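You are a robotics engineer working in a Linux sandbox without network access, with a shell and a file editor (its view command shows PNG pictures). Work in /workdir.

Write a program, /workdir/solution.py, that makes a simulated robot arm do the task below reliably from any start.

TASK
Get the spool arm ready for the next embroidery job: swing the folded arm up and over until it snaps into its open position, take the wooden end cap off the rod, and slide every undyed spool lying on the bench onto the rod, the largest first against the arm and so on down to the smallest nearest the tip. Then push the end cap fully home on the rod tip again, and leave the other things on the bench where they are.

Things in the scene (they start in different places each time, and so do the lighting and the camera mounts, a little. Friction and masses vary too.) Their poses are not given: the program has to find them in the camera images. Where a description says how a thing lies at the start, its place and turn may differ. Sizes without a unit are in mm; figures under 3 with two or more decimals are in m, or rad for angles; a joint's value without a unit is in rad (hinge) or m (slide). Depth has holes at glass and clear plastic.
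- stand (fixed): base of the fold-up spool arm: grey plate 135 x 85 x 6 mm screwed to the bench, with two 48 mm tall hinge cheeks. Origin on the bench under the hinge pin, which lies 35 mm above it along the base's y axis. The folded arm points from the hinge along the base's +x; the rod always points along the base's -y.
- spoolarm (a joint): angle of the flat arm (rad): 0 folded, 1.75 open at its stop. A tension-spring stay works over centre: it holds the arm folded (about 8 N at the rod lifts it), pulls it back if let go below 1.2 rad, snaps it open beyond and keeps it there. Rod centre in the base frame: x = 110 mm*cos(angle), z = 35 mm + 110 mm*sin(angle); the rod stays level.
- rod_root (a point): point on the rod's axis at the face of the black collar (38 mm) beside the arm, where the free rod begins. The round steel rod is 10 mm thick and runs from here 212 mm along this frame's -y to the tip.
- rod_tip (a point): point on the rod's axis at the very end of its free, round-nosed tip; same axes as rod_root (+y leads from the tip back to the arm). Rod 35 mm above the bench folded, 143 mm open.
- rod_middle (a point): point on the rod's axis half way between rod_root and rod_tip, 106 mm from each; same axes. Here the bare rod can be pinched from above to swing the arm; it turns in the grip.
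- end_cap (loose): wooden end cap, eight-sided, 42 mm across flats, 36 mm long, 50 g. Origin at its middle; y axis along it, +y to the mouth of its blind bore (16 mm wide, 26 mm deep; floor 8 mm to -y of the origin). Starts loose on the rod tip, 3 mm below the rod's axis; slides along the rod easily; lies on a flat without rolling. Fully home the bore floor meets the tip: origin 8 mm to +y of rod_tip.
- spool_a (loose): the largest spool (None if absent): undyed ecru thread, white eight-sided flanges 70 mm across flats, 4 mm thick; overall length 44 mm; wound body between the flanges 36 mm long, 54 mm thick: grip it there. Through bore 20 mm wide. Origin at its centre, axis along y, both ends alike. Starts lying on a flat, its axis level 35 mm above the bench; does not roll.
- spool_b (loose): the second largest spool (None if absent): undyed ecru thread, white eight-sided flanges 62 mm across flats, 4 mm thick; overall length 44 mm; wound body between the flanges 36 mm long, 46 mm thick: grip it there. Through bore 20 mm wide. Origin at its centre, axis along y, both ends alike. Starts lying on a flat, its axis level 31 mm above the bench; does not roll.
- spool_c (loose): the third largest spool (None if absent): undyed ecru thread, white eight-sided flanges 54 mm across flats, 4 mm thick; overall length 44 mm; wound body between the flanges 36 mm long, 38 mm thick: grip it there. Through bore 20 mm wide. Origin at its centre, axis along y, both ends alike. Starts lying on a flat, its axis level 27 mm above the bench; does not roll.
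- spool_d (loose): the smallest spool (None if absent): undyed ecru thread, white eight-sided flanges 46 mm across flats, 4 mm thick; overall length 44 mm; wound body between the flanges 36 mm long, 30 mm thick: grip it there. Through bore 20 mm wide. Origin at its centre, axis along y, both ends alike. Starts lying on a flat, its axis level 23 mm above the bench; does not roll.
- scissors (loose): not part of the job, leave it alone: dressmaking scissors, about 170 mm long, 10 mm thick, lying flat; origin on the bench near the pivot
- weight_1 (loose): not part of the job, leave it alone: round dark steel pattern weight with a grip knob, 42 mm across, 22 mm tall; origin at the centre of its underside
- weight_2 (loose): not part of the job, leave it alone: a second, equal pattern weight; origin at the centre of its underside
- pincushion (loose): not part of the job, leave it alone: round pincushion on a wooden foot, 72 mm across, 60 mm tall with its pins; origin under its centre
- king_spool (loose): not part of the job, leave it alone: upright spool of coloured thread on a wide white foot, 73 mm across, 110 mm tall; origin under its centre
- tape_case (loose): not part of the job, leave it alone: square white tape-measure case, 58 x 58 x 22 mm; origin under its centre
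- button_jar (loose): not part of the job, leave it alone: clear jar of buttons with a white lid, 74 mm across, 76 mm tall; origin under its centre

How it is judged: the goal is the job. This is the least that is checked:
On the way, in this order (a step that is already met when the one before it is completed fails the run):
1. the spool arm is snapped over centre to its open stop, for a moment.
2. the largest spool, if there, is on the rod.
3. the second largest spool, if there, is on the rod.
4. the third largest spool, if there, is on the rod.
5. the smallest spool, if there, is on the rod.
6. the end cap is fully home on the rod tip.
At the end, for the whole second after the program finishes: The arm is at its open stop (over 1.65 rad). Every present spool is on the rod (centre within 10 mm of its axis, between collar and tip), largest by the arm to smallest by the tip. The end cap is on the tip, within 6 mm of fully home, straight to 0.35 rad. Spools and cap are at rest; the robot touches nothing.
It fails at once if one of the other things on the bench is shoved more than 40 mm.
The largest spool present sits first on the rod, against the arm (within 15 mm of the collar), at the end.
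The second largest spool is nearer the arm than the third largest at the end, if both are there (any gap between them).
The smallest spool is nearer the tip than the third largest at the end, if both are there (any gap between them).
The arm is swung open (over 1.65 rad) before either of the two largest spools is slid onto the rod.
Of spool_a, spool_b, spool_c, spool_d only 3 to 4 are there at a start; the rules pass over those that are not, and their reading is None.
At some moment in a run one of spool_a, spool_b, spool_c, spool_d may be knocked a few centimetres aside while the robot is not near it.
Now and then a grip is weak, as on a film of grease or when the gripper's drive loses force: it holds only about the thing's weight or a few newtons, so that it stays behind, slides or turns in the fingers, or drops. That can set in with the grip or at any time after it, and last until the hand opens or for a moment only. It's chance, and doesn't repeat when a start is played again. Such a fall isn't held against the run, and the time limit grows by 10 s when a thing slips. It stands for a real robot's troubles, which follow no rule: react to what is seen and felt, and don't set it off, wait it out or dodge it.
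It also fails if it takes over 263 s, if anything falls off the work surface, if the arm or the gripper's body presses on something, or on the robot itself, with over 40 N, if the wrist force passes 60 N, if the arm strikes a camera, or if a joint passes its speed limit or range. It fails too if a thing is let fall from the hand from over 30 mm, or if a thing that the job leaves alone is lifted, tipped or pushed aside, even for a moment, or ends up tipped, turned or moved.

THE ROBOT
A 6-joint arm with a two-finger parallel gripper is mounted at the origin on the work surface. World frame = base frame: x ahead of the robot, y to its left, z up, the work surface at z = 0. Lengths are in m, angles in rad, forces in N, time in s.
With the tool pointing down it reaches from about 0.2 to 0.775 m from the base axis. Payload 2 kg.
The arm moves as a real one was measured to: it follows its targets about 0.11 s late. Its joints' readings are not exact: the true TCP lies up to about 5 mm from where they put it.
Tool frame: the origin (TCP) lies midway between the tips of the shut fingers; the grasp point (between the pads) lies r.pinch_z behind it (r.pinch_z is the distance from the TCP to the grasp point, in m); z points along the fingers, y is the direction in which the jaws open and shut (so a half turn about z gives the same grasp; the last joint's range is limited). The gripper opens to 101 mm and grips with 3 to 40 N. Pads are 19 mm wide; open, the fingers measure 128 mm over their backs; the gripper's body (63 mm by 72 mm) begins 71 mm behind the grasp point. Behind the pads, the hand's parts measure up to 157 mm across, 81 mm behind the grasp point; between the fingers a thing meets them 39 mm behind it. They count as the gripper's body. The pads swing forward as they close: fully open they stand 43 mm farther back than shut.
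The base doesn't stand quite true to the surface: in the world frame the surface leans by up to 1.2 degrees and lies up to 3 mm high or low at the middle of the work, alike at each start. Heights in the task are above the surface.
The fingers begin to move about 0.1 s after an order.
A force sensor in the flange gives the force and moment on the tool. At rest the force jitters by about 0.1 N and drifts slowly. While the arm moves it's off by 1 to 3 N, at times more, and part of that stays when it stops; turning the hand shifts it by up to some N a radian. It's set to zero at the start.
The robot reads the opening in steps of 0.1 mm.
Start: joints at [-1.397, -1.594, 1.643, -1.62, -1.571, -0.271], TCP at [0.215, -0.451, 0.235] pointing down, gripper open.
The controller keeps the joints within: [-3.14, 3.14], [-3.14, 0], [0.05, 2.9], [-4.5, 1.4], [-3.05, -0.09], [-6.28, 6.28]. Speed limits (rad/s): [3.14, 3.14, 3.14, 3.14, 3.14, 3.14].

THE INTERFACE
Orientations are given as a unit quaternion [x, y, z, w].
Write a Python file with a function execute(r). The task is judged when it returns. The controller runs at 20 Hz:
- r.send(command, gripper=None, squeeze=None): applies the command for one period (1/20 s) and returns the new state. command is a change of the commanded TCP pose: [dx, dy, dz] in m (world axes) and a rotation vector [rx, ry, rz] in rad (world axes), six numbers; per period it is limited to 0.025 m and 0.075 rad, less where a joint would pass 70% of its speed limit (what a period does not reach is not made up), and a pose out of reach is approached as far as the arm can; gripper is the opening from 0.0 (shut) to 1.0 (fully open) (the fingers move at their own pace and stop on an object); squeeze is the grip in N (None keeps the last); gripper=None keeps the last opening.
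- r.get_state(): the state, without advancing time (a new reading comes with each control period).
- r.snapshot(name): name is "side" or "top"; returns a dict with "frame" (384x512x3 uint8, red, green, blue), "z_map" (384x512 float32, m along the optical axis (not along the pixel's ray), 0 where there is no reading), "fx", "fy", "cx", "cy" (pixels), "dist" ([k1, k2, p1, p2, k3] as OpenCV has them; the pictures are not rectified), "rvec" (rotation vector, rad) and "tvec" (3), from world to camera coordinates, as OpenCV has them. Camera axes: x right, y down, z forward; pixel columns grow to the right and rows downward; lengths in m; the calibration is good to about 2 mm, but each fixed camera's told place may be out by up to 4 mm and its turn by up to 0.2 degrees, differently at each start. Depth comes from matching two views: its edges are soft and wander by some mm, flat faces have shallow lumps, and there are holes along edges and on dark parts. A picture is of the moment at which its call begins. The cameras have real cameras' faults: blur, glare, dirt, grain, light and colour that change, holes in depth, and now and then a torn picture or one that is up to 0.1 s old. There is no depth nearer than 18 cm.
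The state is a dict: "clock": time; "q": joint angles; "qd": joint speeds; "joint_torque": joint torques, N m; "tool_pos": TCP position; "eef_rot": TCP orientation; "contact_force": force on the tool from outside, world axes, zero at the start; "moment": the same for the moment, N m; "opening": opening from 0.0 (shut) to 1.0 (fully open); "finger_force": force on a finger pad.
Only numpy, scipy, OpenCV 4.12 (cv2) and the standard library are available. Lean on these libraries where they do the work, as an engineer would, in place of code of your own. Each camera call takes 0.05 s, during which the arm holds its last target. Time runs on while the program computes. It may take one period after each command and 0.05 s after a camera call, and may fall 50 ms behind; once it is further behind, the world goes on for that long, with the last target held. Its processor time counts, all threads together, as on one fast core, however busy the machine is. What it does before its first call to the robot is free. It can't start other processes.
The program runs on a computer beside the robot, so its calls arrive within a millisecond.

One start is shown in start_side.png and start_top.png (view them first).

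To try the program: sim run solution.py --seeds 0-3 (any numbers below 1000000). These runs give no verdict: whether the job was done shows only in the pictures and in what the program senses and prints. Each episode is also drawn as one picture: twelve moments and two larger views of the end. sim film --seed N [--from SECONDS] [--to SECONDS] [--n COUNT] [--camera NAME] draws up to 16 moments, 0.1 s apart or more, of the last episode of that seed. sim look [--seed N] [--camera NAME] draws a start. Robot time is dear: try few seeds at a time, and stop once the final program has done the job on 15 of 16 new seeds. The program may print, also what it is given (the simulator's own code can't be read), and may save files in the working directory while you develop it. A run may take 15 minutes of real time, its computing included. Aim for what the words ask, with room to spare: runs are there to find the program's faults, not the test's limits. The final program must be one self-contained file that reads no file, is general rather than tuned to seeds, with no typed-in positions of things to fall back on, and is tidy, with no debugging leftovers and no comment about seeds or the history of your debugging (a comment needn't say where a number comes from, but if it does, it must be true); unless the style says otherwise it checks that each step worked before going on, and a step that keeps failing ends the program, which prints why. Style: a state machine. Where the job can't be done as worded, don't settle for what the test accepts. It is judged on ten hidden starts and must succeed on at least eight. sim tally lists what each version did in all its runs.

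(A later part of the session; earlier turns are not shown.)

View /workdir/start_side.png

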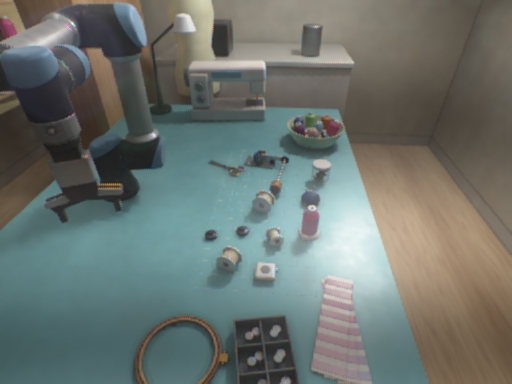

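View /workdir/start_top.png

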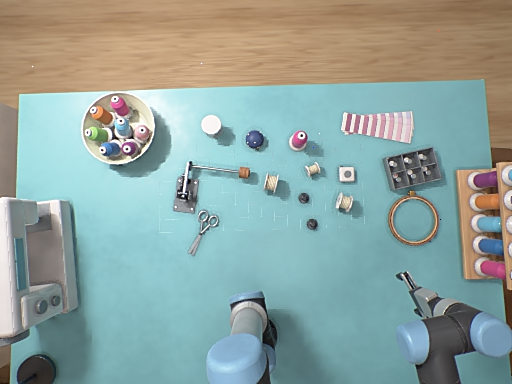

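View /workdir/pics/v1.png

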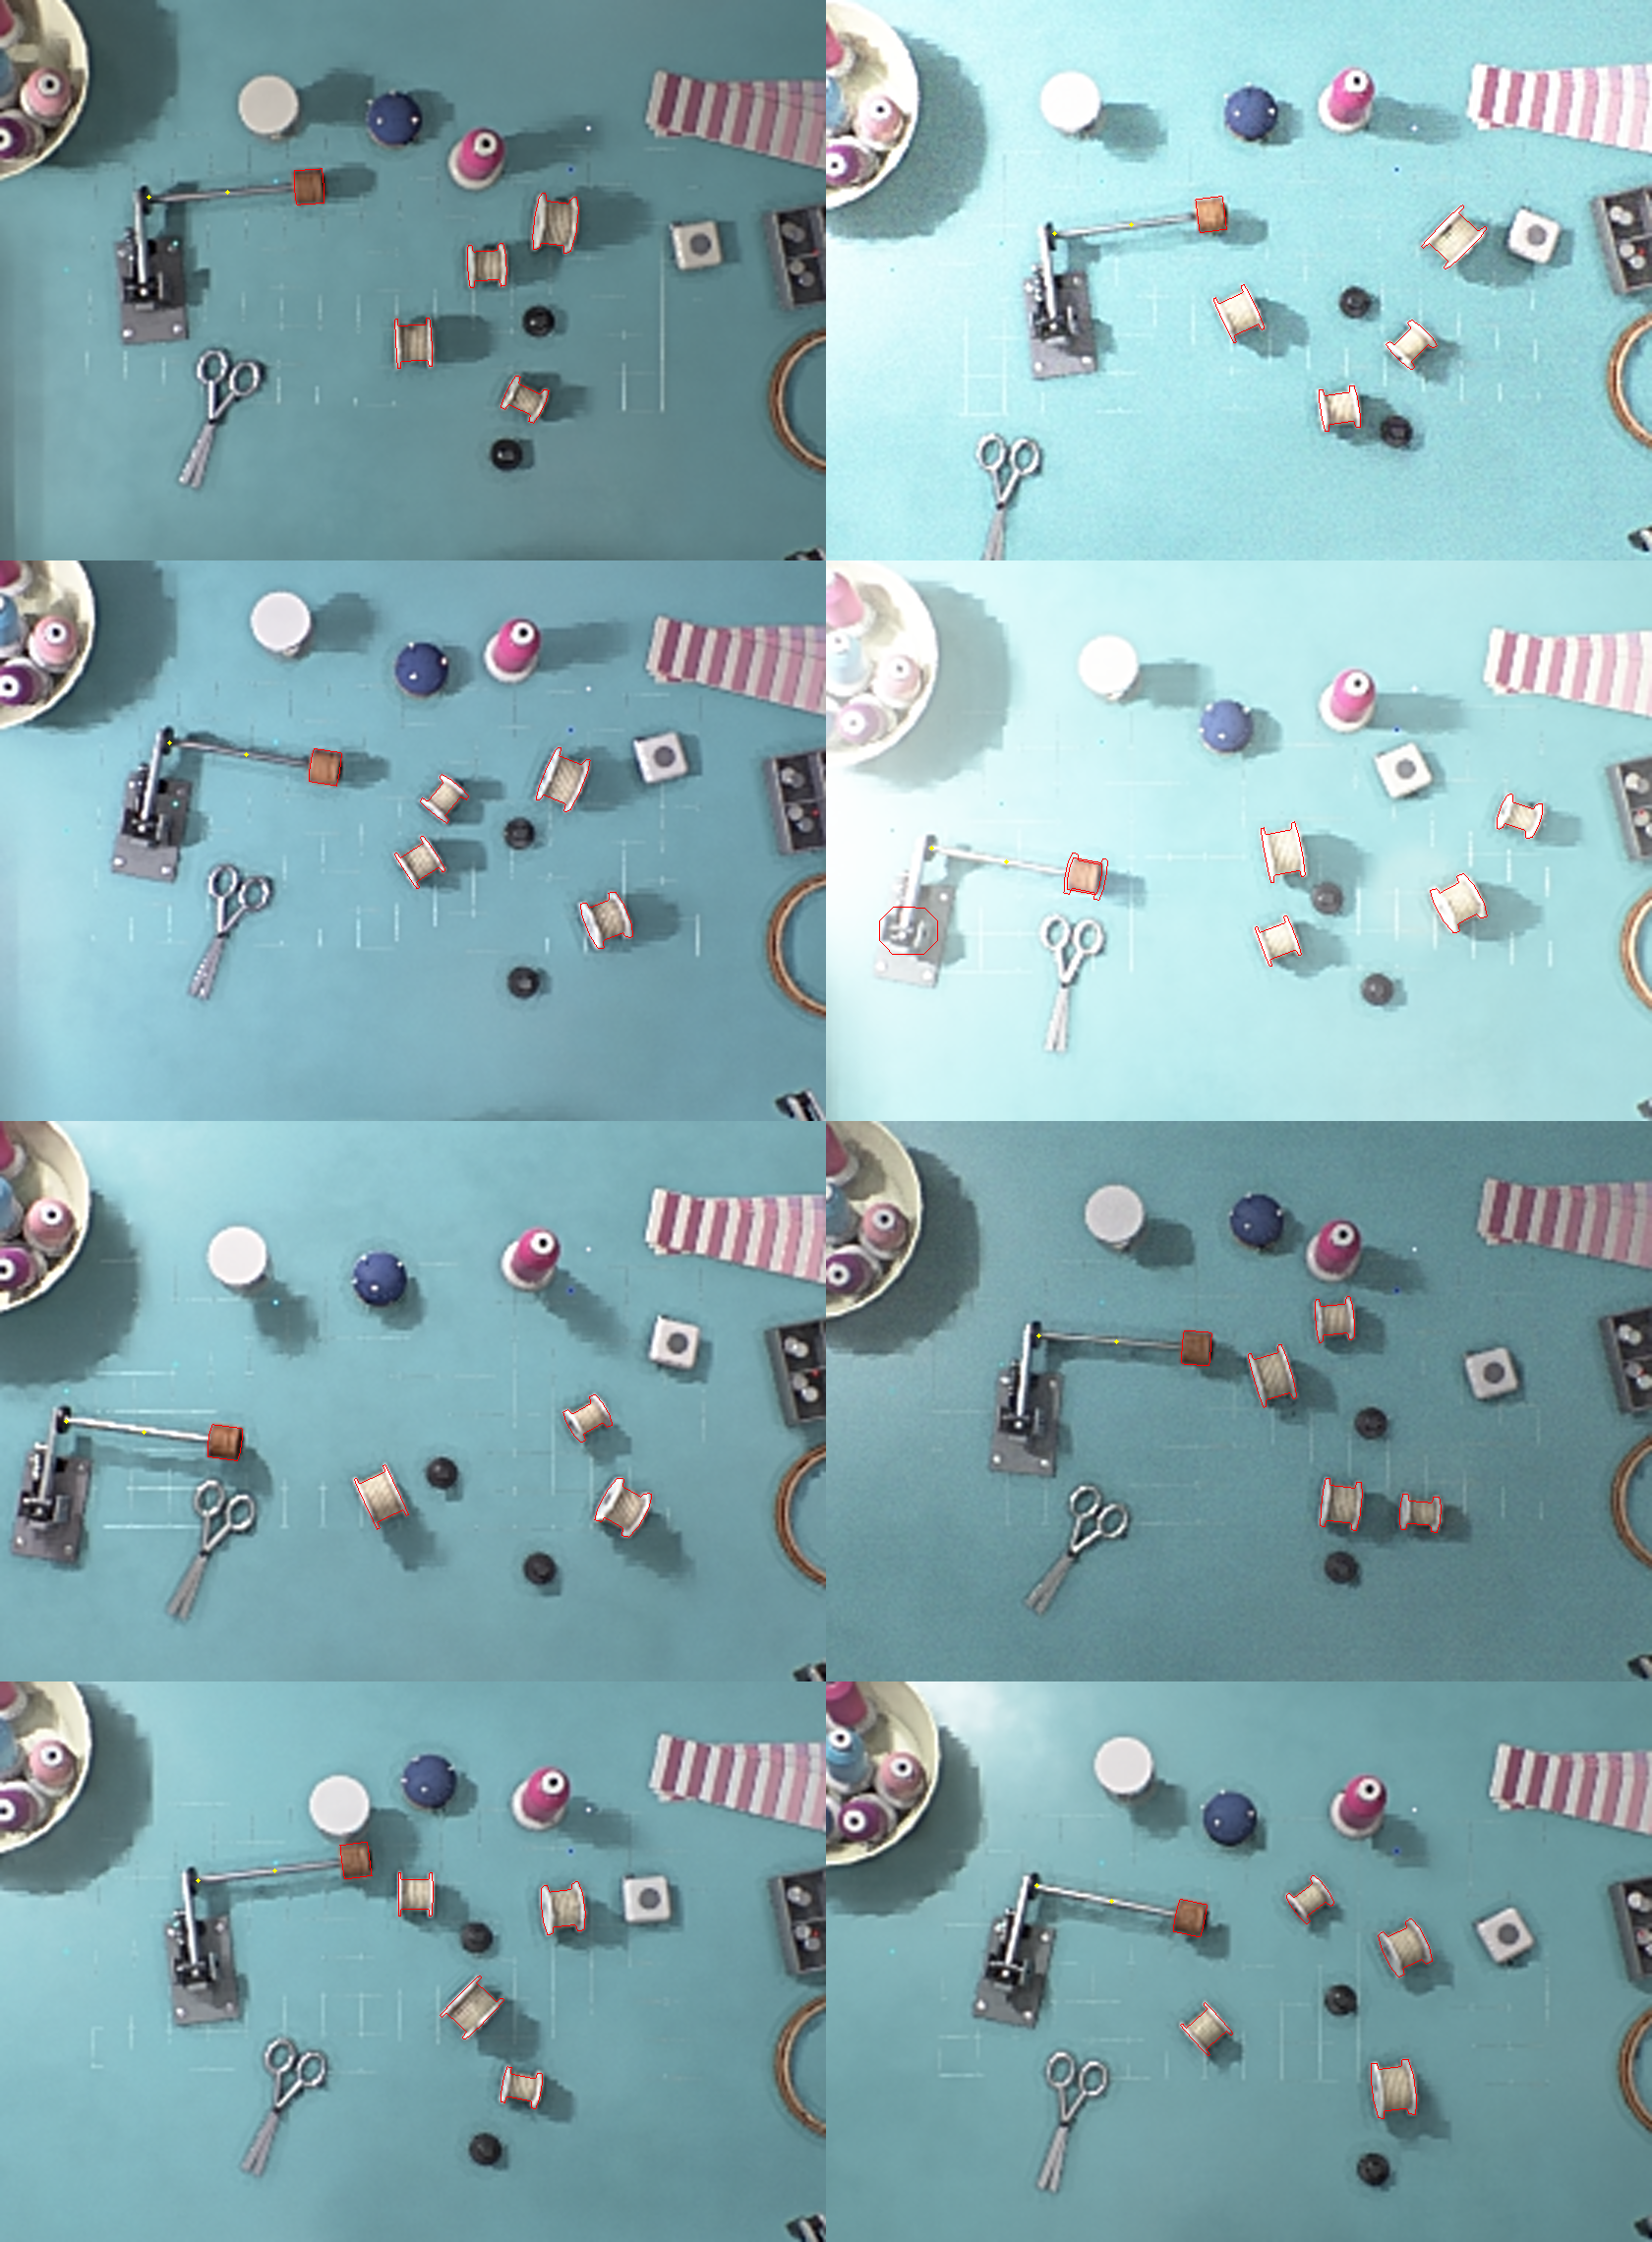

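```bash
cd /workdir; python3 - <<'E'
s=open('dev/p1_vision.py').read()
a=s.index("    def misfit(self"); b=s.index("    def refine(")
s=s[:a]+'''    def misfit(self, thing, fine=True):
        return float(np.mean(np.log1p(self.residuals(thing, fine) ** 2)))

    def height_error(self, thing):
        """Typical height difference within the thing's outline, whatever lies beside it."""
        image = self.render(thing, True)
        return float(np.median(np.abs(self.height[self.near] - image[:, 0])[image[:, 1:].sum(1) > 0.2]))

'''+s[b:]
a=s.index("    def best_on_bench"); b=s.index("class View")
s=s[:a]+'''    def match_on_bench(self, kinds, xy):
        """For each kind its best match, lying or standing at about xy; the likeliest are refined."""
        guesses = []
        for kind in kinds:
            for upright, steps in ((False, 12), (True, 3)):
                options = [Thing.on_bench(kind, xy, step * np.pi / 12, upright) for step in range(steps)]
                guesses.append(best_of(replace(t, misfit=self.misfit(t, False)) for t in options))
        guesses.sort(key=lambda t: t.misfit)
        guesses[:2] = [self.refine(t) for t in guesses[:2]]
        return [best_of(t for t in guesses if t.kind == kind) for kind in kinds]


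'''+s[b:]
s=s.replace('''class Patch:''','''def best_of(things):
    return min(things, key=lambda thing: thing.misfit)


class Patch:''')
a=s.index("class View"); b=s.index("    def folded_rod")
s=s[:a]+'''@dataclass
class Lump:
    """Something compact that stands out from the bench, and its colour."""
    point: np.ndarray
    top: float
    redness: float      # red / green
    warmth: float       # green / blue
    brightness: float   # red / the bench's red


class View:
    """One look at the bench from above."""

    def __init__(self, camera):
        self.camera = camera
        self.colour, points = camera.capture(5)
        holes = np.isnan(points[..., 2])
        self.height = np.nan_to_num(points[..., 2]).astype(np.float32)
        self.height[holes] = cv2.dilate(self.height, np.ones((3, 3)))[holes]
        along = (self.height - camera.origin[2]) / camera.rays[..., 2]
        self.points = camera.origin + camera.rays * along[..., None]
        self.reach = in_reach(self.points)
        bench = np.median(self.colour[self.reach & (np.abs(self.height) < 4 * MM)][::7], axis=0) + 5
        red, green, blue = np.moveaxis(self.colour + 5, 2, 0)
        self.redness, self.warmth, self.brightness = red / green, green / blue, red / bench[0]
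        self.bench_redness = bench[0] / bench[1]

    def _lumps(self, mask):
        radius = cv2.distanceTransform((mask & self.reach).astype(np.uint8), cv2.DIST_L2, 5)
        radius = cv2.GaussianBlur(radius, (0, 0), 1.0)
        while radius.max() > 1.9:
            row, col = np.unravel_index(np.argmax(radius), radius.shape)
            cv2.circle(radius, (int(col), int(row)), int(radius[row, col]) + 6, 0.0, -1)
            core = np.s_[row - 2:row + 3, col - 2:col + 3]
            around = np.s_[row - 7:row + 8, col - 7:col + 8]
            yield Lump(self.points[around][mask[around]].mean(0),
                       *(np.median(image[core]) for image in (self.height, self.redness, self.warmth, self.brightness)))

    def spools(self, kinds, keep_off):
        """Those of the given spools that are on the bench, largest first, none near keep_off points."""
        rows = []
        for lump in self._lumps((self.height > 24 * MM) & (self.height < 85 * MM)):
            ecru = 0.9 < lump.redness < 1.2 and lump.warmth > 0.93 and lump.brightness > 0.8
            if not (ecru and 29 * MM < lump.top < 70 * MM):
                continue
            if any(np.linalg.norm((lump.point - point)[:2]) < 32 * MM for point in keep_off):
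                continue
            patch = Patch(self, lump.point)
            matches = patch.match_on_bench(kinds, lump.point)
            best = best_of(matches)
            if patch.height_error(best) < 7 * MM:
                rows.append(matches)
                keep_off = [*keep_off, best.centre]
        if not rows:
            return []
        pairs = zip(*optimize.linear_sum_assignment([[t.misfit for t in row] for row in rows]))
        return sorted((rows[i][j] for i, j in pairs), key=lambda spool: -spool.kind.across)

    def cap_point(self):
        """Middle of the top of the wooden cap, wherever it is: the reddest lump of a warm hue."""
        wood = (self.redness > 1.08) & (self.warmth > 1.0) & (self.height > 22 * MM) & (self.height < 0.19)
        lumps = [lump for lump in self._lumps(wood) if lump.redness > 1.11]
        if not lumps:
            raise Failed("the end cap is not to be seen")
        return max(lumps, key=lambda lump: lump.redness).point

'''+s[b:]
s=s.replace('''        if point is None:
            raise Failed("the end cap is not to be seen")
''','')
s=s.replace('''    def pixel(self''','''    def shift(self, offset):
        """Correct the camera's place by what was found by touch."""
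        self.origin = self.origin + offset

    def pixel(self''')
open('dev/p1_vision.py','w').write(s)
s=open('dev/p0_head.py').read()
s=s.replace('''    def swung(''','''    def stand_points(self):
        """Points along the folded arm and the hinge behind it, if this rod is folded."""
        return [self.at(-15 * MM) - back * self.side for back in np.linspace(0, ARM_LENGTH + 20 * MM, 8)]

    def swung(''')
open('dev/p0_head.py','w').write(s)
s=open('dev/t_vis.py').read()
s=s.replace("sp=v.spools(); t3=time.process_time(); rod=v.folded_rod();","rod=v.folded_rod(); t3=time.process_time(); sp=v.spools(SPOOLS,rod.stand_points()+[v.cap_point()]);")
s=s.replace("round(t.misfit,2))","round(t.misfit,2),round(Patch(v,t.centre).height_error(t)*1e3,1))")
a=s.index("      for c in v._cores"); b=s.index("    T.append")
s=s[:a]+"      for c in v._lumps((v.height > 24 * MM) & (v.height < 85 * MM)): print('      ',c)\n"+s[b:]
open('dev/t_vis.py','w').write(s)
E
OMP_NUM_THREADS=1 OPENBLAS_NUM_THREADS=1 python3 dev/t_vis.py
cat > dev/p2_motion.py <<'E'
# ---------------------------------------------------------------------------------- the hand

PERIOD = 0.05
MAX_OPENING = 101 * MM
PAD_HALF_WIDTH = 9.5 * MM
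PALM_DEPTH = 54 * MM        # a thing between the fingers meets the hand this far behind the TCP
WRIST_DEPTH = 0.33          # the wrist's centre lies this far behind the TCP


def pad_setback(opening):
    """How far behind the TCP the fingertips stand: the fingers swing on 55 mm links."""
    link, rest = 55 * MM, 0.058
    return link * (np.cos(rest) - np.sqrt(1 - (np.sin(rest) + opening / 2 / link) ** 2))


@dataclass
class Pose:
    """TCP pose: the jaws open along yaw; the hand is then tipped about them (pitch) and across them (roll)."""
    pos: np.ndarray
    yaw: float
    pitch: float = 0.0
    roll: float = 0.0

    @property
    def rotation(self):
        jaws = heading(self.yaw)
        down = Rotation.from_matrix(np.column_stack([np.cross(UP, jaws), jaws, -UP]))
        return down * Rotation.from_euler("YX", [self.pitch, self.roll])

    @property
    def approach(self):
        return self.rotation.apply(UP)

    @property
    def numbers(self):
        return np.array([*self.pos, self.yaw, self.pitch, self.roll])

    @staticmethod
    def of(numbers):
        return Pose(numbers[:3], *numbers[3:])

    def moved(self, offset):
        return replace(self, pos=self.pos + offset)

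    def at_height(self, z):
        return self.moved((z - self.pos[2]) * UP)

    def holding(self, point, offset):
        """This attitude, placed so that the point at offset in the tool frame comes to the given point."""
        return replace(self, pos=point - self.rotation.apply(offset))

    def reachable(self):
        wrist = self.pos - WRIST_DEPTH * self.approach
        return 0.26 < np.hypot(wrist[0], wrist[1]) < 0.77


def yaw_of(direction):
    return np.arctan2(direction[1], direction[0])


def jaw_yaw(yaw):
    """Of the two equal grasps a half turn apart, the one in the middle of the wrist's range."""
    return (yaw - np.pi / 2) % np.pi + np.pi / 2


def behind(depth):
    return np.array([0.0, 0.0, -depth])


def hand_clearance(pose, opening, points, load=None):
    """Distance from the hand, and a load (tool-frame centre, radius), to the nearest point."""
    if len(points) == 0:
        return np.inf
    local = (points - pose.pos) @ pose.rotation.as_matrix()
    x, y, back = np.abs(local[:, 0]), np.abs(local[:, 1]), -local[:, 2]
    tip = pad_setback(opening)
    boxes = ((11 * MM, opening / 2 + 14 * MM, tip, 0.1),                # fingers
             (18 * MM, opening / 2 + 28 * MM, tip + 38 * MM, 0.11),     # links
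             (32 * MM, 38 * MM, 86 * MM, 0.2),                          # body
             (50 * MM, 50 * MM, 0.2, 0.4))                              # wrist
    gap = min(np.linalg.norm(np.maximum([x - half_x, y - half_y, np.maximum(front - back, back - rear)], 0),
                             axis=0).min() for half_x, half_y, front, rear in boxes)
    if load is not None:
        gap = min(gap, np.linalg.norm(local - load[0], axis=1).min() - load[1])
    return gap


def fingertip_height(pose, opening):
    corners = [[x * 11 * MM, y * (opening / 2 + 14 * MM), -pad_setback(opening)] for x in (-1, 1) for y in (-1, 1)]
    return (pose.pos + pose.rotation.apply(corners))[:, 2].min()


@dataclass
class Grasp:
    """A way to take a thing."""
    thing: Thing
    pose: Pose
    width: float        # the opening when it is held
    opening: float      # the opening on the way in
    cost: float         # the room, in m, that is worth giving up for a plainer grasp

    @property
    def offset(self):
        """The thing's centre in the tool frame."""
        return self.pose.rotation.inv().apply(self.thing.centre - self.pose.pos)

    @property
    def load(self):
        return self.offset, np.hypot(self.thing.kind.across, self.thing.kind.length) / 2


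def grip_depth(kind):
    """How far behind the TCP the axis of a spool or of the cap is held."""
    return min(pad_setback(kind.body) + 13 * MM, PALM_DEPTH - kind.across / 2)


def threading_grasps(thing):
    """Grasps across the body of a lying thing, from which it can go straight onto the rod."""
    if thing.upright:
        return
    for roll in np.radians([0, 10, -10, 20, -20, 30, -30]):
        pose = Pose(thing.centre, jaw_yaw(thing.yaw + np.pi / 2), 0.0, roll)
        pose = pose.holding(thing.centre, behind(grip_depth(thing.kind)))
        for spare, cost in ((24 * MM, 0.0), (16 * MM, 3 * MM), (11 * MM, 6 * MM)):
            yield Grasp(thing, pose, thing.kind.body, thing.kind.body + spare, cost + abs(roll) * 20 * MM)


def shifting_grasps(thing):
    """Grasps that serve to move a thing elsewhere, and to lay it down if it is standing."""
    def grasp(point, yaw, pitch, width, depth, cost):
        pose = Pose(point, jaw_yaw(yaw), pitch).holding(point, behind(pad_setback(width) + depth))
        return Grasp(thing, pose, width, width + 16 * MM, cost + abs(pitch) * 10 * MM)

    kind = thing.kind
    to_end = kind.length / 2 - (10 * MM if kind == CAP else FLANGE / 2)
    if thing.upright:
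        for yaw in thing.yaw + np.arange(4) * np.pi / 4:
            for pitch in (-np.pi / 4, np.pi / 4):
                yield grasp(thing.centre + to_end * UP, yaw, pitch, kind.across, 10 * MM, 0.0)
        return
    yield from threading_grasps(thing)
    for pitch in np.radians([0, 25, -25, 45, -45, 60, -60]):
        yield grasp(thing.centre, thing.yaw, pitch, kind.length, 2 * MM, 5 * MM)
    for pitch in np.radians([40, -40, 55, -55]):
        leans_to = -Pose(thing.centre, jaw_yaw(thing.yaw + np.pi / 2), pitch).approach
        end = thing.centre + np.sign(leans_to @ thing.axis) * to_end * thing.axis
        yield grasp(end, thing.yaw + np.pi / 2, pitch, kind.across, 8 * MM, 8 * MM)


def best_grasp(grasps, obstacles, least_room):
    """The grasp with the best trade of room against plainness, or None if none has least_room."""
    best, best_score = None, -np.inf
    for grasp in grasps:
        lowest = min(fingertip_height(grasp.pose, opening) for opening in (grasp.width, grasp.opening))
        if not grasp.pose.reachable() or lowest < 4 * MM:
            continue
        near = obstacles[np.linalg.norm(obstacles - grasp.pose.pos, axis=1) < 0.3]
        room = hand_clearance(grasp.pose, grasp.opening, near)
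        score = min(room, 14 * MM) - grasp.cost
        if room >= least_room and score > best_score:
            best, best_score = grasp, score
    return best


# ---------------------------------------------------------------------------------- motion

@dataclass
class Contact:
    pos: np.ndarray
    force: np.ndarray


class Arm:
    """Moves the robot in the bench frame, watching the wrist force and what is held."""
    SPEED, TURN_SPEED, ACCELERATION = 0.42, 1.2, 1.5
    BUMP = 20.0

    def __init__(self, robot, plane):
        self.robot = robot
        self.state = robot.get_state()
        self.sent_pos = np.array(self.state["tool_pos"])
        self.sent_rotation = Rotation.from_quat(self.state["eef_rot"])
        self.lean, self.origin = plane_frame(*plane)
        yaw = yaw_of(self.sent_rotation.apply([0, 1, 0])) % (2 * np.pi)
        self.target = Pose(self.pos, yaw)
        self.forces = [self.force]
        self.held_width = None
        self.order = {}

    def set_bench(self, points):
        """Lay the bench frame through three points of the present frame."""
        world = self.lean.apply(points) + self.origin
        self.lean, self.origin = plane_frame(*np.linalg.solve(np.column_stack([world[:, :2], np.ones(3)]), world[:, 2]))
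        self.target = replace(self.target, pos=self.lean.inv().apply(self.sent_pos - self.origin))

    @property
    def pos(self):
        return self.lean.inv().apply(self.state["tool_pos"] - self.origin)

    @property
    def force(self):
        return self.lean.inv().apply(self.state["contact_force"])

    @property
    def opening(self):
        return self.state["opening"] * MAX_OPENING

    def step(self, pose):
        """One control period towards the pose."""
        move = self.lean.apply(pose.pos) + self.origin - self.sent_pos
        turn = (self.lean * pose.rotation * self.sent_rotation.inv()).as_rotvec()
        share = 1 / max(1.0, np.linalg.norm(move) / 0.024, np.linalg.norm(turn) / 0.072)
        self.state = self.robot.send(np.concatenate([move, turn]) * share, **self.order)
        self.sent_pos = self.sent_pos + move * share
        self.sent_rotation = Rotation.from_rotvec(turn * share) * self.sent_rotation
        self.target, self.order = pose, {}
        self.forces = self.forces[-7:] + [self.force]
        if self.held_width is not None and self.opening < self.held_width - 5 * MM:
            self.held_width = None
            raise Failed("it slipped out of the fingers")

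    def wait(self, seconds):
        for _ in range(round(seconds / PERIOD)):
            self.step(self.target)

    def rest_force(self):
        """The force reading now, against which a contact is told from the sensor's offset."""
        return np.mean(self.forces[-3:], axis=0)

    def move(self, *poses, speed=SPEED):
        """Move through the poses, rounding the corners between them, and settle on the last."""
        start = self.target.numbers
        legs, begin, last = [], 0.0, start
        for pose in poses:
            change = pose.numbers - last
            distance, angle = np.linalg.norm(change[:3]), np.linalg.norm(change[3:])
            if distance + angle < 1e-5:
                continue
            duration = max(1.5 * distance / speed, 1.5 * angle / self.TURN_SPEED,
                           np.sqrt(6 * distance / self.ACCELERATION), 0.15)
            if legs:
                begin -= 0.3 * min(duration, legs[-1][1])
            legs.append((begin, duration, change))
            begin, last = begin + duration, pose.numbers
        for time in np.arange(PERIOD, begin + PERIOD, PERIOD):
            shares = [np.clip((time - first) / duration, 0, 1) for first, duration, _ in legs]
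            self.step(Pose.of(start + sum(s * s * (3 - 2 * s) * leg[2] for s, leg in zip(shares, legs))))
            push = self.force - self.forces[0]
            if np.linalg.norm(push) > self.BUMP and np.linalg.norm(self.force) > self.BUMP:
                self._back_off(unit(push), 5 * MM)
                raise Failed("the hand bumped into something")
        self._settle()

    def _settle(self):
        """Wait for the arm; if the controller dropped part of a command, make it up."""
        for _ in range(3):
            for _ in range(10):
                self.step(self.target)
                if np.linalg.norm(self.pos - self.target.pos) < 0.3 * MM:
                    return
            self.sent_pos = np.array(self.state["tool_pos"])
            self.sent_rotation = Rotation.from_quat(self.state["eef_rot"])
        raise Failed("the arm cannot reach its target")

    def _back_off(self, direction, distance):
        self.step(replace(self.target, pos=self.pos + distance * direction))
        self.wait(0.2)

    def probe(self, direction, distance, speed, limit=5.0, back_off=2 * MM):
        """Creep along direction. On a contact back off and return it; without one return None."""
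        start, rest = self.target, self.rest_force()
        for travel in np.arange(1, distance / (speed * PERIOD) + 3) * speed * PERIOD:
            self.step(start.moved(min(travel, distance) * direction))
            push = self.force - rest
            if np.linalg.norm(push) > limit:
                contact = Contact(self.pos, push)
                self._back_off(-direction, back_off)
                return contact
            rest = rest + 0.05 * push
        return None

    def touch(self, what, direction, distance, speed=7 * MM):
        """TCP position at which something that must be there is met."""
        contact = self.probe(direction, distance, speed)
        if contact is None:
            raise Failed(f"{what} was not felt where it should be")
        return contact.pos

    def set_fingers(self, opening, squeeze=None, wait=False):
        self.held_width = None
        self.order = {"gripper": float(np.clip(opening / MAX_OPENING, 0, 1)), "squeeze": squeeze}
        if wait:
            self.wait(0.2)
            for _ in range(30):
                before = self.opening
                self.wait(0.1)
                if abs(self.opening - before) < 0.25 * MM:
                    break

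    def grip(self, least, most, squeeze):
        """Close on something of a width between least and most, and watch it from now on."""
        self.set_fingers(0.0, squeeze, wait=True)
        if not least < self.opening < most:
            raise Failed(f"the fingers closed to {self.opening / MM:.1f} mm, "
                         f"not {least / MM:.0f} to {most / MM:.0f} mm")
        self.held_width = self.opening


E
cat > dev/p3_job.py <<'E'
# ---------------------------------------------------------------------------------- the job

class Job:
    """The state machine. Each state is a method that checks its work and returns the next state.

    survey -> feel_bench -> feel_folded_rod -> look; from there `look` sees what is left to do:
        open_arm -> feel_open_rod -> take_cap -> put_down -> look
        pick -> thread_spool -> look
        pick -> put_down -> look          (a thing that cannot be taken properly where it is)
        pick -> fit_cap -> press_cap -> look
    A state that fails leads to `recover` and then to `look`.
    """
    MAX_FAILURES = 4
    SPOOL_SQUEEZE, ROD_SQUEEZE = 15.0, 25.0
    CREEP = 12 * MM

    def __init__(self, robot):
        self.camera = Camera(robot, "top")
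        self.arm = Arm(robot, self.camera.plane)
        self.lookout = self.arm.target      # the arm starts clear of the camera's view
        self.view = None
        self.folded = None                  # the folded rod
        self.rod = None                     # the open rod
        self.bench_felt = self.folded_felt = self.is_open = self.rod_felt = False
        self.to_thread, self.threaded = [], []
        self.spools = []                    # those on the bench at the last look
        self.parked_cap = None              # as it was laid down, its yaw pointing to its mouth
        self.cap_off = self.cap_home = False
        self.grasp, self.after_pick = None, None

    def run(self):
        state, failures = self.survey, {}
        while state is not None:
            try:
                state = state()
            except Failed as failure:
                key = (state.__name__, len(self.threaded))
                failures[key] = failures.get(key, 0) + 1
                self.say(f"{state.__name__} failed: {failure}")
                if failures[key] >= self.MAX_FAILURES:
                    self.say(f"giving up, as {state.__name__} keeps failing")
                    return
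                state = self.recover if self.folded is not None else self.survey

    def say(self, text):
        print(f"{self.arm.state['clock']:6.1f} s  {text}")

    # -- planning

    def obstacles(self, without=None, arm_open=None):
        """What the last look showed, and the open rod, which is too thin for the camera's depth."""
        points = self.view.obstacles(without)
        if not (self.is_open if arm_open is None else arm_open):
            return points
        sight = points - self.camera.origin
        at_rod = self.camera.origin + sight * ((self.rod.root - self.camera.origin)[2] / sight[:, 2:]) - self.rod.root
        blurred = (np.abs(at_rod @ self.rod.side) < 14 * MM) & (np.abs(at_rod @ self.rod.out - 0.11) < 0.115)
        radii = [kind.across / 2 for kind in self.threaded] + [ROD_RADIUS] * 5
        parts = [(along, radii[int(along / SPOOLS[0].length)]) for along in np.arange(0, ROD_LENGTH + MM, 4 * MM)]
        parts += [(along, 20 * MM) for along in (-20 * MM, -10 * MM, 0.0)]
        if not (self.cap_off or arm_open):
            parts += [(CAP_HOME + along, 25 * MM) for along in (-18 * MM, 0.0, 18 * MM)]
        ring = [np.cos(turn) * self.rod.side + np.sin(turn) * UP for turn in np.arange(8) * np.pi / 4]
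        return np.vstack([points[~blurred], [self.rod.at(along) + radius * r for along, radius in parts for r in ring]])

    def travel(self, goal, opening=None):
        """Go up, across and down to the goal, high enough to clear what is on the way."""
        arm, here = self.arm, self.arm.target
        held = self.grasp if arm.held_width else None
        points = self.obstacles(held.thing if held else None)
        width = max(arm.opening, opening or 0.0)
        route = [Pose.of(numbers) for numbers in np.linspace(here.numbers, goal.numbers, 14)]

        def room(pose):
            near = points[(points[:, 2] > pose.pos[2] - 0.1) & (np.linalg.norm(points - pose.pos, axis=1) < 0.3)]
            return hand_clearance(pose, width, near, held.load if held else None)

        height = min(here.pos[2], goal.pos[2])
        height = max(height, 80 * MM)
        while height < 0.26 and not all(room(pose.at_height(height)) > 22 * MM for pose in route):
            height += 20 * MM
        raised = here.at_height(max(height, here.pos[2]))
        if opening is not None:
            arm.set_fingers(opening)
        arm.move(raised, goal.at_height(max(height, goal.pos[2])), goal)

    def free_spots(self, without=None):
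        """Places on the bench within easy reach, each with its distance from the nearest thing."""
        grid = np.stack(np.meshgrid(np.arange(0.24, 0.66, 0.01), np.arange(-0.36, 0.36, 0.01)), -1).reshape(-1, 2)
        grid = grid[(np.linalg.norm(grid, axis=1) > 0.32) & (np.linalg.norm(grid, axis=1) < 0.68)]
        room = cKDTree(self.obstacles(without, arm_open=True)[:, :2]).query(grid)[0]
        return np.column_stack([grid, np.zeros(len(grid))]), room

    def across_rod(self, point, depth):
        """The upright hand, jaws across the rod, with the given point depth behind the TCP."""
        return Pose(point - depth * UP, jaw_yaw(yaw_of(self.folded.side)))

    def rod_offset(self, rod, distance, opening, reach):
        """How far along rod.side the rod really lies: the inside of a finger is brought against it."""
        pos = self.arm.touch("the rod", -rod.side, reach)
        return (pos - rod.at(distance)) @ rod.side + opening / 2 - ROD_RADIUS

    def withdraw(self, distance):
        self.arm.move(self.arm.target.moved(-distance * self.arm.target.approach))

    # -- states

    def survey(self):
        self.view = View(self.camera)
        folded = self.view.folded_rod()
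        self.spools = self.view.spools(SPOOLS, [self.view.cap_point(), *folded.stand_points()])
        if len(self.spools) < 3:
            raise Failed(f"only {len(self.spools)} spools are to be seen")
        self.folded, self.rod = folded, folded.swung(OPEN_ANGLE)
        self.to_thread = [spool.kind for spool in self.spools]
        self.say("found " + ", ".join(kind.name for kind in self.to_thread))
        return self.feel_bench

    def feel_bench(self):
        """Touch the bench at three free places round the spools."""
        spots, room = self.free_spots()
        middle = np.mean([spool.centre for spool in self.spools], axis=0)
        touched, error, margin = [], 0.0, 10 * MM
        for wish in ([-0.13, -0.1, 0], [0.13, -0.03, 0], [-0.06, 0.22, 0]):
            spot = spots[np.argmin(np.linalg.norm(spots - middle - wish, axis=1) + 8 * np.maximum(60 * MM - room, 0))]
            self.travel(Pose(spot + (error + margin) * UP, np.pi), opening=0.0)
            touched.append(self.arm.touch("the bench", -UP, 2 * margin + 5 * MM))
            error, margin = touched[-1][2], 5 * MM
        self.say(f"DBG bench {np.round(np.array(touched) * 1e3, 1).tolist()}")
        self.arm.set_bench(np.array(touched))
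        self.bench_felt = True
        return self.feel_folded_rod

    def feel_folded_rod(self):
        """Touch the side of the rod at both ends, and the collar; the camera is corrected by the result."""
        arm, seen, opening = self.arm, self.folded, 42 * MM
        far, near, depth = 150 * MM, 30 * MM, pad_setback(opening) + 11 * MM
        self.travel(self.across_rod(seen.at(far) + 8 * MM * UP + depth * UP, depth), opening)
        if arm.probe(-UP, 8 * MM + depth, self.CREEP * 1.3):
            raise Failed("a finger came down on the rod")
        far_offset = self.rod_offset(seen, far, opening, 32 * MM)
        arm.move(self.across_rod(seen.at(near) + (far_offset - 9 * MM) * seen.side, depth), speed=0.15)
        near_offset = self.rod_offset(seen, near, opening, 16 * MM)
        far_point, near_point = seen.at(far) + far_offset * seen.side, seen.at(near) + near_offset * seen.side
        out = unit(far_point - near_point)
        arm.move(self.across_rod(near_point - 8 * MM * out, depth - 4 * MM))
        arm.set_fingers(18 * MM, wait=True)
        collar = arm.touch("the collar", -out, 28 * MM, 9 * MM)
        felt = Rod(near_point + ((collar - near_point) @ out - PAD_HALF_WIDTH) * out, out)
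        self.say(f"DBG offsets {far_offset*1e3:.1f} {near_offset*1e3:.1f} shift {np.round((felt.at(CAP_HOME) - seen.at(CAP_HOME))*1e3,1)}")
        shift = felt.at(CAP_HOME) - seen.at(CAP_HOME)
        self.camera.shift(shift)
        self.view.points += shift
        self.spools = [replace(spool, centre=spool.centre + shift) for spool in self.spools]
        self.folded, self.rod, self.folded_felt = felt, felt.swung(OPEN_ANGLE), True
        arm.move(self.across_rod(felt.at(40 * MM), depth - 4 * MM))
        if self.spool_under_rod():
            self.withdraw(40 * MM)
            return self.look
        return self.open_arm

    def spool_under_rod(self):
        """A spool that the open rod would keep the hand from, if there is one."""
        for spool in self.spools:
            if best_grasp(threading_grasps(spool), self.rod_only(), 8 * MM) is None:
                return spool
        return None

    def rod_only(self):
        points = self.obstacles(arm_open=True)
        return points[(points[:, 2] > 0.115) & (np.abs((points - self.rod.root) @ self.rod.side) < 30 * MM)]

    def look(self):
        """Look at the bench and decide what comes next."""
        self.travel(self.lookout, opening=50 * MM)
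        self.view = View(self.camera)
        if not self.bench_felt:
            return self.feel_bench
        if not self.folded_felt:
            return self.feel_folded_rod
        self.is_open = self.view.stands_at(self.rod.at(-10 * MM))
        cap_point = self.view.cap_point()
        rod = self.rod if self.is_open else self.folded
        self.cap_off = np.linalg.norm(cap_point - rod.at(CAP_HOME)) > 35 * MM
        self.spools = self.view.spools(self.to_thread or SPOOLS, [cap_point, *self.folded.stand_points()])
        self.say(f"DBG look open {self.is_open} cap_off {self.cap_off} {np.round(cap_point,3)} " + str([(t.kind.name[-1], np.round(t.centre[:2]*1e3).tolist(), round(np.degrees(t.yaw)), t.upright, round(t.misfit,2)) for t in self.spools]))
        if len(self.spools) != len(self.to_thread):
            raise Failed(f"{len(self.spools)} spools are on the bench, not {len(self.to_thread)}")
        if not self.is_open:
            if self.threaded:
                raise Failed("the arm is no longer open")
            blocked = self.spool_under_rod()
            return self.open_arm if blocked is None else self.plan_pick(blocked, None)
        if not self.rod_felt:
            return self.feel_open_rod
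        if self.to_thread:
            return self.plan_pick(self.spools[0], self.thread_spool) if self.cap_off else self.take_cap
        if self.cap_off:
            return self.plan_pick(self.find_cap(cap_point), self.fit_cap)
        if not self.cap_home:
            return self.press_cap
        self.say("done: the arm is open, the spools are on the rod and the cap is home")
        return None

    def find_cap(self, point):
        """The cap on the bench; unless it is where it was laid, its mouth may be at either end."""
        patch, parked = Patch(self.view, point), self.parked_cap
        if parked is not None and np.linalg.norm((point - parked.centre)[:2]) < 18 * MM:
            return patch.refine(Thing.on_bench(CAP, point, parked.yaw), fixed_yaw=True)
        self.parked_cap = None
        return patch.match_on_bench([CAP], point)[0]

    def plan_pick(self, thing, use):
        """Choose a grasp for using the thing or, failing that, one for moving it to a better place."""
        obstacles = self.obstacles(without=thing)
        self.grasp, self.after_pick = use and best_grasp(threading_grasps(thing), obstacles, 5 * MM), use
        if self.grasp is None:
            self.grasp, self.after_pick = best_grasp(shifting_grasps(thing), obstacles, 3 * MM), self.put_down
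        if self.grasp is None:
            raise Failed(f"there is no room to take {thing.kind.name}")
        g = self.grasp
        self.say(f"DBG grasp {thing.kind.name} {np.round(np.degrees(g.pose.numbers[3:]))} w {g.width*1e3:.0f} o {g.opening*1e3:.0f} room {hand_clearance(g.pose, g.opening, obstacles)*1e3:.0f} -> {self.after_pick.__name__}")
        return self.pick

    def open_arm(self):
        """Pinch the rod and lead it round its arc, yielding along the arm, until the spring has it."""
        arm, folded = self.arm, self.folded
        depth = pad_setback(2 * ROD_RADIUS) + 19 * MM
        start = self.across_rod(folded.at(ROD_LENGTH / 2), depth)
        if np.linalg.norm(arm.target.pos - start.pos) < ROD_LENGTH / 2:
            arm.move(start, speed=0.15)
        else:
            self.travel(start, opening=30 * MM)
        arm.wait(0.1)
        rest = arm.rest_force()
        arm.grip(8 * MM, 13 * MM, self.ROD_SQUEEZE)
        give = 0.0
        for share in np.linspace(0, 1, 90):
            angle = (OPEN_ANGLE - 0.08) * share * share * (3 - 2 * share)
            radial = np.cos(angle) * folded.side + np.sin(angle) * UP
            give += np.clip(0.008 * MM * (arm.force - rest) @ radial, -0.3 * MM, 0.3 * MM)
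            arm.step(start.moved(folded.swung(angle).root - folded.root + give * radial))
        self.say(f"DBG give {give*1e3:.1f}")
        arm.set_fingers(42 * MM, wait=True)
        self.is_open = True
        return self.feel_open_rod

    def feel_open_rod(self):
        """Touch the open rod near its tip from the side, which presses it to its stop, and from above."""
        arm, rod, opening, along = self.arm, self.rod, 42 * MM, 160 * MM
        beside = self.across_rod(rod.at(along) - 10 * MM * rod.side, pad_setback(opening) + 11 * MM)
        if np.linalg.norm(arm.target.pos - beside.pos) < ROD_LENGTH / 2:
            arm.move(beside, speed=0.15)
        else:
            self.travel(beside.moved(10 * MM * rod.side), opening)
            arm.move(beside)
        aside = self.rod_offset(rod, along, opening, 14 * MM)
        if abs(aside) > 5 * MM:
            raise Failed("the arm is not at its open stop")
        point = rod.at(along) + aside * rod.side
        arm.move(self.across_rod(point + 6 * MM * rod.side, -ROD_RADIUS - 5 * MM))
        arm.set_fingers(0.0, wait=True)
        above = (arm.touch("the top of the rod", -UP, 12 * MM) - point)[2] - ROD_RADIUS
        self.say(f"DBG open rod aside {aside*1e3:.1f} above {above*1e3:.1f}")
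        self.rod, self.rod_felt = Rod(rod.root + aside * rod.side + above * UP, rod.out), True
        self.withdraw(25 * MM)
        self.say("the arm is open")
        return self.look if self.cap_off else self.take_cap

    def take_cap(self):
        arm, rod = self.arm, self.rod
        cap = Thing(CAP, rod.at(CAP_HOME) - CAP_SAG * UP, yaw_of(-rod.out))
        self.grasp = Grasp(cap, self.across_rod(cap.centre, grip_depth(CAP)), CAP.across, CAP.across + 24 * MM, 0.0)
        above = self.grasp.pose.moved(45 * MM * UP)
        if np.linalg.norm(arm.target.pos - above.pos) < ROD_LENGTH / 2:
            arm.set_fingers(self.grasp.opening)
            arm.move(arm.target.at_height(above.pos[2]), above)
            arm.set_fingers(self.grasp.opening, wait=True)
        else:
            self.travel(above, self.grasp.opening)
        arm.move(self.grasp.pose, speed=0.08)
        arm.grip(CAP.across - 2 * MM, CAP.across + 5 * MM, self.SPOOL_SQUEEZE)
        self.say(f"DBG cap width {arm.opening*1e3:.1f}")
        arm.move(arm.target.moved(CAP_SAG * UP))
        if arm.probe(rod.out, 32 * MM, 30 * MM, limit=12.0):
            raise Failed("the cap sticks on the rod")
        arm.move(arm.target.moved(35 * MM * rod.out))
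        self.cap_off = True
        self.say("the cap is off")
        return self.put_down

    def pick(self):
        arm, grasp = self.arm, self.grasp
        thing, approach = grasp.thing, grasp.pose.approach
        top = 2 * thing.centre[2]
        lead = (top + 5 * MM - fingertip_height(grasp.pose, grasp.opening)) / -approach[2]
        lead = min(lead, 45 * MM)
        self.travel(grasp.pose.moved(-(lead + self.stand_off(grasp.pose)) * approach), grasp.opening)
        arm.move(grasp.pose.moved(-lead * approach), speed=0.15)
        if arm.probe(approach, lead, self.CREEP * 1.25):
            raise Failed(f"the hand met something on its way to {thing.kind.name}")
        spare = 2.5 * MM if self.after_pick != self.put_down else 7 * MM
        try:
            arm.grip(grasp.width - 2.5 * MM, grasp.width + spare, self.SPOOL_SQUEEZE)
        except Failed:
            self.parked_cap = None if thing.kind == CAP else self.parked_cap
            raise
        self.say(f"DBG grip {arm.opening*1e3:.1f}")
        arm.move(arm.target.moved(12 * MM * UP))
        if grasp.pose.pitch:
            level = approach * [1, 1, 0]
            arm.move(arm.target.moved(-0.5 * self.stand_off(grasp.pose) * level))
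        return self.after_pick

    @staticmethod
    def stand_off(pose):
        """A leaning hand goes in and out along its own axis, as it may be reaching under the rod."""
        return 90 * MM if pose.pitch or pose.roll else 0.0

    def put_down(self):
        """Lay what is held on a free part of the bench, its axis along the rod's."""
        arm, grasp = self.arm, self.grasp
        thing = grasp.thing
        spots, room = self.free_spots(without=thing)
        pitch = -grasp.pose.pitch if thing.upright else grasp.pose.pitch
        turn = (yaw_of(self.rod.out) - thing.yaw + np.pi / 2) % np.pi - np.pi / 2
        turn = 0.0 if thing.upright or pitch else turn
        attitude = Pose(thing.centre, grasp.pose.yaw + turn, pitch, grasp.pose.roll)
        if self.after_pick == self.fit_cap and thing.kind == CAP:
            attitude, turn = grasp.pose, 0.0
        cost = np.linalg.norm(spots - arm.target.pos, axis=1) + 10 * np.maximum(90 * MM - room, 0)
        poses = (attitude.holding(spots[i] + thing.kind.across / 2 * UP, grasp.offset) for i in np.argsort(cost))
        pose = next(pose for pose in poses if pose.reachable())
        self.travel(pose.moved(16 * MM * UP))
        arm.wait(0.1)
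        contact = arm.probe(-UP, 21 * MM, self.CREEP, back_off=0.5 * MM)
        self.say(f"DBG put down {np.round(pose.pos,3)} {contact and (contact.pos-pose.pos)[2]*1e3}")
        arm.set_fingers(grasp.width + 24 * MM, wait=True)
        if thing.kind == CAP:
            centre = pose.pos + pose.rotation.apply(grasp.offset)
            known = not thing.upright and (self.parked_cap is not None or thing.centre[2] > 0.1)
            self.parked_cap = Thing(CAP, centre, thing.yaw + turn) if known else None
        self.withdraw(60 * MM)
        self.say(f"{thing.kind.name} is laid on the bench")
        return self.look

    def enter(self, attitude, depth):
        """Bring the held thing before the rod's tip and feed it depth onto the rod. True if that worked.

        A rim that meets the round tip is led in by the sideways force. If the tip meets the flat
        face, the thing has most likely sunk in the fingers, so it is tried higher up.
        """
        arm, rod, gap = self.arm, self.rod, 6 * MM
        front = ROD_LENGTH + self.grasp.thing.kind.length / 2
        start = attitude.holding(rod.at(front + gap), self.grasp.offset)
        self.travel(start.moved(30 * MM * rod.out))
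        lifts = [5 * MM, 10 * MM]
        arm.move(start)
        for _ in range(7):
            contact = arm.probe(-rod.out, gap + depth + (arm.target.pos - start.pos) @ rod.out, self.CREEP, limit=6.0)
            if contact is None:
                return True
            sideways = contact.force - (contact.force @ rod.out) * rod.out
            self.say(f"DBG enter contact at {((start.pos - contact.pos) @ rod.out - gap)*1e3:.1f} f {contact.force @ rod.out:.1f} {contact.force @ rod.side:.1f} {contact.force[2]:.1f}")
            if np.linalg.norm(sideways) > 0.45 * np.linalg.norm(contact.force):
                arm.move(arm.target.moved(2 * MM * unit(sideways)))
            elif lifts:
                arm.move(arm.target.moved(3 * MM * rod.out))
                arm.move(arm.target.at_height(start.pos[2] + lifts.pop(0)))
            else:
                break
        arm.move(arm.target.moved((start.pos - arm.target.pos) @ rod.out * rod.out + 30 * MM * rod.out), speed=0.05)
        return False

    def push_to_seat(self, seat):
        """Push the held thing along the rod until it stops; how far short of seat that is, or None."""
        arm, rod = self.arm, self.rod

        def to_go(pos):
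            return (pos + arm.target.rotation.apply(self.grasp.offset) - rod.at(seat)) @ rod.out

        contact = None
        for _ in range(4):
            if to_go(arm.target.pos) > 11 * MM:
                contact = arm.probe(-rod.out, to_go(arm.target.pos) - 10 * MM, 55 * MM, limit=9.0)
                if contact:
                    self.say(f"DBG slide contact {to_go(contact.pos)*1e3:.1f} {np.round(contact.force,1)}")
                    sideways = contact.force - (contact.force @ rod.out) * rod.out
                    arm.move(arm.target.moved(1.5 * MM * unit(sideways)))
        contact = arm.probe(-rod.out, min(to_go(arm.target.pos), 12 * MM) + 12 * MM, 10 * MM, limit=7.0, back_off=0.5 * MM)
        self.say(f"DBG seat {to_go(contact.pos if contact else arm.pos)*1e3:.1f} {contact and np.round(contact.force,1)}")
        return to_go(contact.pos if contact else arm.pos)

    def let_go_on_rod(self, sag):
        arm = self.arm
        arm.probe(-UP, sag - MM, self.CREEP, limit=4.0, back_off=0.5 * MM)
        arm.set_fingers(self.grasp.width + 22 * MM, wait=True)
        self.withdraw(65 * MM)

    def thread_spool(self):
        kind = self.grasp.thing.kind
        if not self.enter(self.across_rod(self.rod.root, 0.0), 12 * MM):
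            raise Failed(f"{kind.name} does not go onto the rod")
        short = self.push_to_seat((len(self.threaded) + 0.5) * kind.length)
        if short > 12 * MM:
            raise Failed(f"{kind.name} sticks {short / MM:.0f} mm before its place")
        self.let_go_on_rod(SPOOL_SAG)
        self.threaded.append(self.to_thread.pop(0))
        self.say(f"{kind.name} is on the rod")
        return self.look

    def fit_cap(self):
        grasp = self.grasp
        turn = yaw_of(-self.rod.out) - grasp.thing.yaw
        yaws = [(grasp.pose.yaw + turn + flip + np.pi / 2) % (2 * np.pi) - np.pi / 2 for flip in (0, np.pi)]
        for yaw in yaws[:1] if self.parked_cap is not None else sorted(yaws, reverse=True):
            if self.enter(Pose(self.rod.root, yaw), 12 * MM):
                break
        else:
            raise Failed("the cap does not go onto the rod")
        self.push_to_seat(CAP_HOME)
        self.let_go_on_rod(CAP_SAG)
        self.cap_off = False
        return self.press_cap

    def press_cap(self):
        """Push on the cap's end with the shut fingers: where they stop shows whether it is home."""
        arm, rod = self.arm, self.rod
        home = rod.at(CAP_HOME + CAP.length / 2 + PAD_HALF_WIDTH)
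        start = self.across_rod(home + 22 * MM * rod.out, 10 * MM)
        self.travel(start, opening=0.0)
        arm.move(start.moved(-8 * MM * rod.out), speed=0.03)
        contact = arm.probe(-rod.out, 20 * MM, 8 * MM, limit=8.0)
        arm.move(arm.target.moved(15 * MM * rod.out))
        if contact is None:
            raise Failed("the cap is not on the rod")
        short = (contact.pos - home) @ rod.out
        if short > 3 * MM:
            raise Failed(f"the cap stops {short / MM:.1f} mm short of home")
        self.cap_home = True
        self.say(f"the cap is home (to {short / MM:+.1f} mm)")
        return self.look

    def recover(self):
        """Get the hand empty and clear after a failure."""
        arm = self.arm
        if arm.held_width and arm.held_width > 20 * MM and arm.pos[2] > 60 * MM:
            along = (arm.pos - self.rod.root) @ self.rod.out
            if abs((arm.pos - self.rod.root) @ self.rod.side) < 20 * MM and 0 < along < ROD_LENGTH + 50 * MM:
                arm.move(arm.target.moved((ROD_LENGTH + 55 * MM - along) * self.rod.out), speed=0.05)
            return self.put_down
        arm.set_fingers(max(arm.opening + 14 * MM, 30 * MM), wait=True)
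        if arm.pos[2] < 0.19:
            self.withdraw(50 * MM)
        return self.look


def execute(r):
    Job(r).run()
E
python3 - <<'E'
s=open('/workdir/dev/p1_vision.py').read()
s=s.replace('''    def obstacles(self''','''    def stands_at(self, point):
        """Whether something is seen that reaches up to about the given point."""
        return np.count_nonzero(np.linalg.norm(self.points - point, axis=2) < 35 * MM) > 8

    def obstacles(self''')
open('/workdir/dev/p1_vision.py','w').write(s)
E
cat > dev/p4_log.py <<'E'


import pickle
class Rec:
    def __init__(s,r): s.r=r; s.log=[]; s.shots=[]; s.pinch_z=r.pinch_z
    def get_state(s): return s.r.get_state()
    def send(s,c,**k):
        st=s.r.send(c,**k); s.log.append(st); return st
    def snapshot(s,n):
        x=s.r.snapshot(n); s.shots.append((s.r.get_state()['clock'],x)); return x
def execute(r):
    rec=Rec(r)
    try: Job(rec).run()
    finally:
        key='%.5f'%rec.shots[0][1]['rvec'][0]; print('KEY',key)
        pickle.dump((rec.log,rec.shots),open(f'/workdir/data/run_{key}.pkl','wb'))
E
cat > dev/go.sh <<'E'
#!/bin/bash
# usage: go.sh seeds [extra.py]
cd /workdir; cat dev/p0_head.py dev/p1_vision.py dev/p2_motion.py dev/p3_job.py dev/p4_log.py $2 > dev/build.py
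sim run dev/build.py --seeds $1 > dev/out.txt; cat dev/out.txt
awk '/^seed/{s=$2; sub(":","",s)} /KEY/{print "mv data/run_"$2".pkl data/r"s".pkl"}' dev/out.txt | sh
E
chmod +x dev/go.sh
```

```text
0 t [0.043 0.013 0.019 0.156] bench 0.73 [0.654 0.19  0.035] -101.6
     [('a', False, 0.19, 2.7), ('b', False, 0.13, 2.1), ('c', False, 0.2, 4.1), ('d', False, 0.13, 2.9)]
1 t [0.026 0.008 0.015 0.157] bench 0.71 [0.664 0.276 0.035] -80.7
     [('a', False, 0.17, 2.4), ('b', False, 0.19, 3.2), ('c', False, 0.15, 3.0), ('d', False, 0.17, 5.0)]
2 t [0.025 0.009 0.013 0.165] bench 0.73 [0.632 0.355 0.035] -100.5
     [('a', False, 0.16, 2.0), ('b', False, 0.18, 3.0), ('c', False, 0.14, 2.3), ('d', False, 0.13, 2.2)]
3 t [0.025 0.009 0.018 0.173] bench 0.73 [0.681 0.217 0.035] -88.3
     [('a', False, 0.15, 2.6), ('b', False, 0.14, 2.6), ('c', False, 0.15, 2.2), ('d', False, 0.14, 3.4)]
4 t [0.025 0.008 0.013 0.112] bench 0.73 [0.576 0.32  0.035] -100.2
     [('a', False, 0.21, 2.7), ('b', False, 0.13, 2.1), ('c', False, 0.19, 3.7)]
5 t [0.022 0.008 0.014 0.151] bench 0.69 [0.643 0.184 0.035] -95.7
     [('a', False, 0.19, 2.6), ('b', False, 0.15, 3.6), ('c', False, 0.14, 3.3), ('d', False, 0.15, 3.0)]
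6 t [0.023 0.007 0.012 0.112] bench 0.74 [0.592 0.184 0.035] -94.2
     [('a', False, 0.26, 3.0), ('c', False, 0.17, 3.1), ('d', False, 0.12, 2.9)]
7 t [0.025 0.008 0.013 0.155] bench 0.73 [0.661 0.236 0.035] -95.9
     [('a', False, 0.19, 3.1), ('b', False, 0.17, 4.9), ('c', False, 0.14, 3.1), ('d', False, 0.12, 2.8)]
8 t [0.024 0.009 0.014 0.165] bench 0.73 [0.659 0.288 0.035] -84.6
     [('a', False, 0.19, 2.4), ('b', False, 0.17, 2.3), ('c', False, 0.14, 2.9), ('d', False, 0.13, 2.2)]
9 t [0.024 0.008 0.016 0.159] bench 0.75 [0.637 0.198 0.035] -84.2
     [('a', False, 0.2, 3.3), ('b', False, 0.16, 2.5), ('c', False, 0.17, 2.3), ('d', False, 0.18, 4.7)]
10 t [0.025 0.008 0.015 0.169] bench 0.74 [0.661 0.27  0.035] -97.5
     [('a', False, 0.17, 2.6), ('b', False, 0.19, 2.6), ('c', False, 0.13, 2.2), ('d', False, 0.11, 2.4)]
11 t [0.025 0.008 0.014 0.154] bench 0.82 [0.556 0.376 0.035] -100.7
     [('a', False, 0.24, 5.9), ('b', False, 0.2, 2.4), ('c', False, 0.14, 3.3), ('d', False, 0.14, 2.6)]
12 t [0.027 0.009 0.015 0.114] bench 0.74 [0.535 0.398 0.035] -97.1
     [('a', False, 0.17, 3.7), ('b', False, 0.16, 2.7), ('d', False, 0.14, 3.4)]
13 t [0.024 0.009 0.013 0.164] bench 0.73 [0.647 0.223 0.035] -95.0
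     [('a', False, 0.21, 3.4), ('b', False, 0.13, 3.1), ('c', False, 0.15, 2.6), ('d', False, 0.22, 2.7)]
14 t [0.026 0.009 0.015 0.162] bench 0.72 [0.639 0.235 0.035] -81.4
     [('a', False, 0.19, 2.7), ('b', False, 0.13, 2.3), ('c', False, 0.13, 2.5), ('d', False, 0.15, 4.0)]
15 t [0.023 0.008 0.015 0.16 ] bench 0.73 [0.648 0.245 0.035] -101.2
     [('a', False, 0.15, 2.5), ('b', False, 0.13, 2.4), ('c', False, 0.16, 2.8), ('d', False, 0.12, 2.7)]
```

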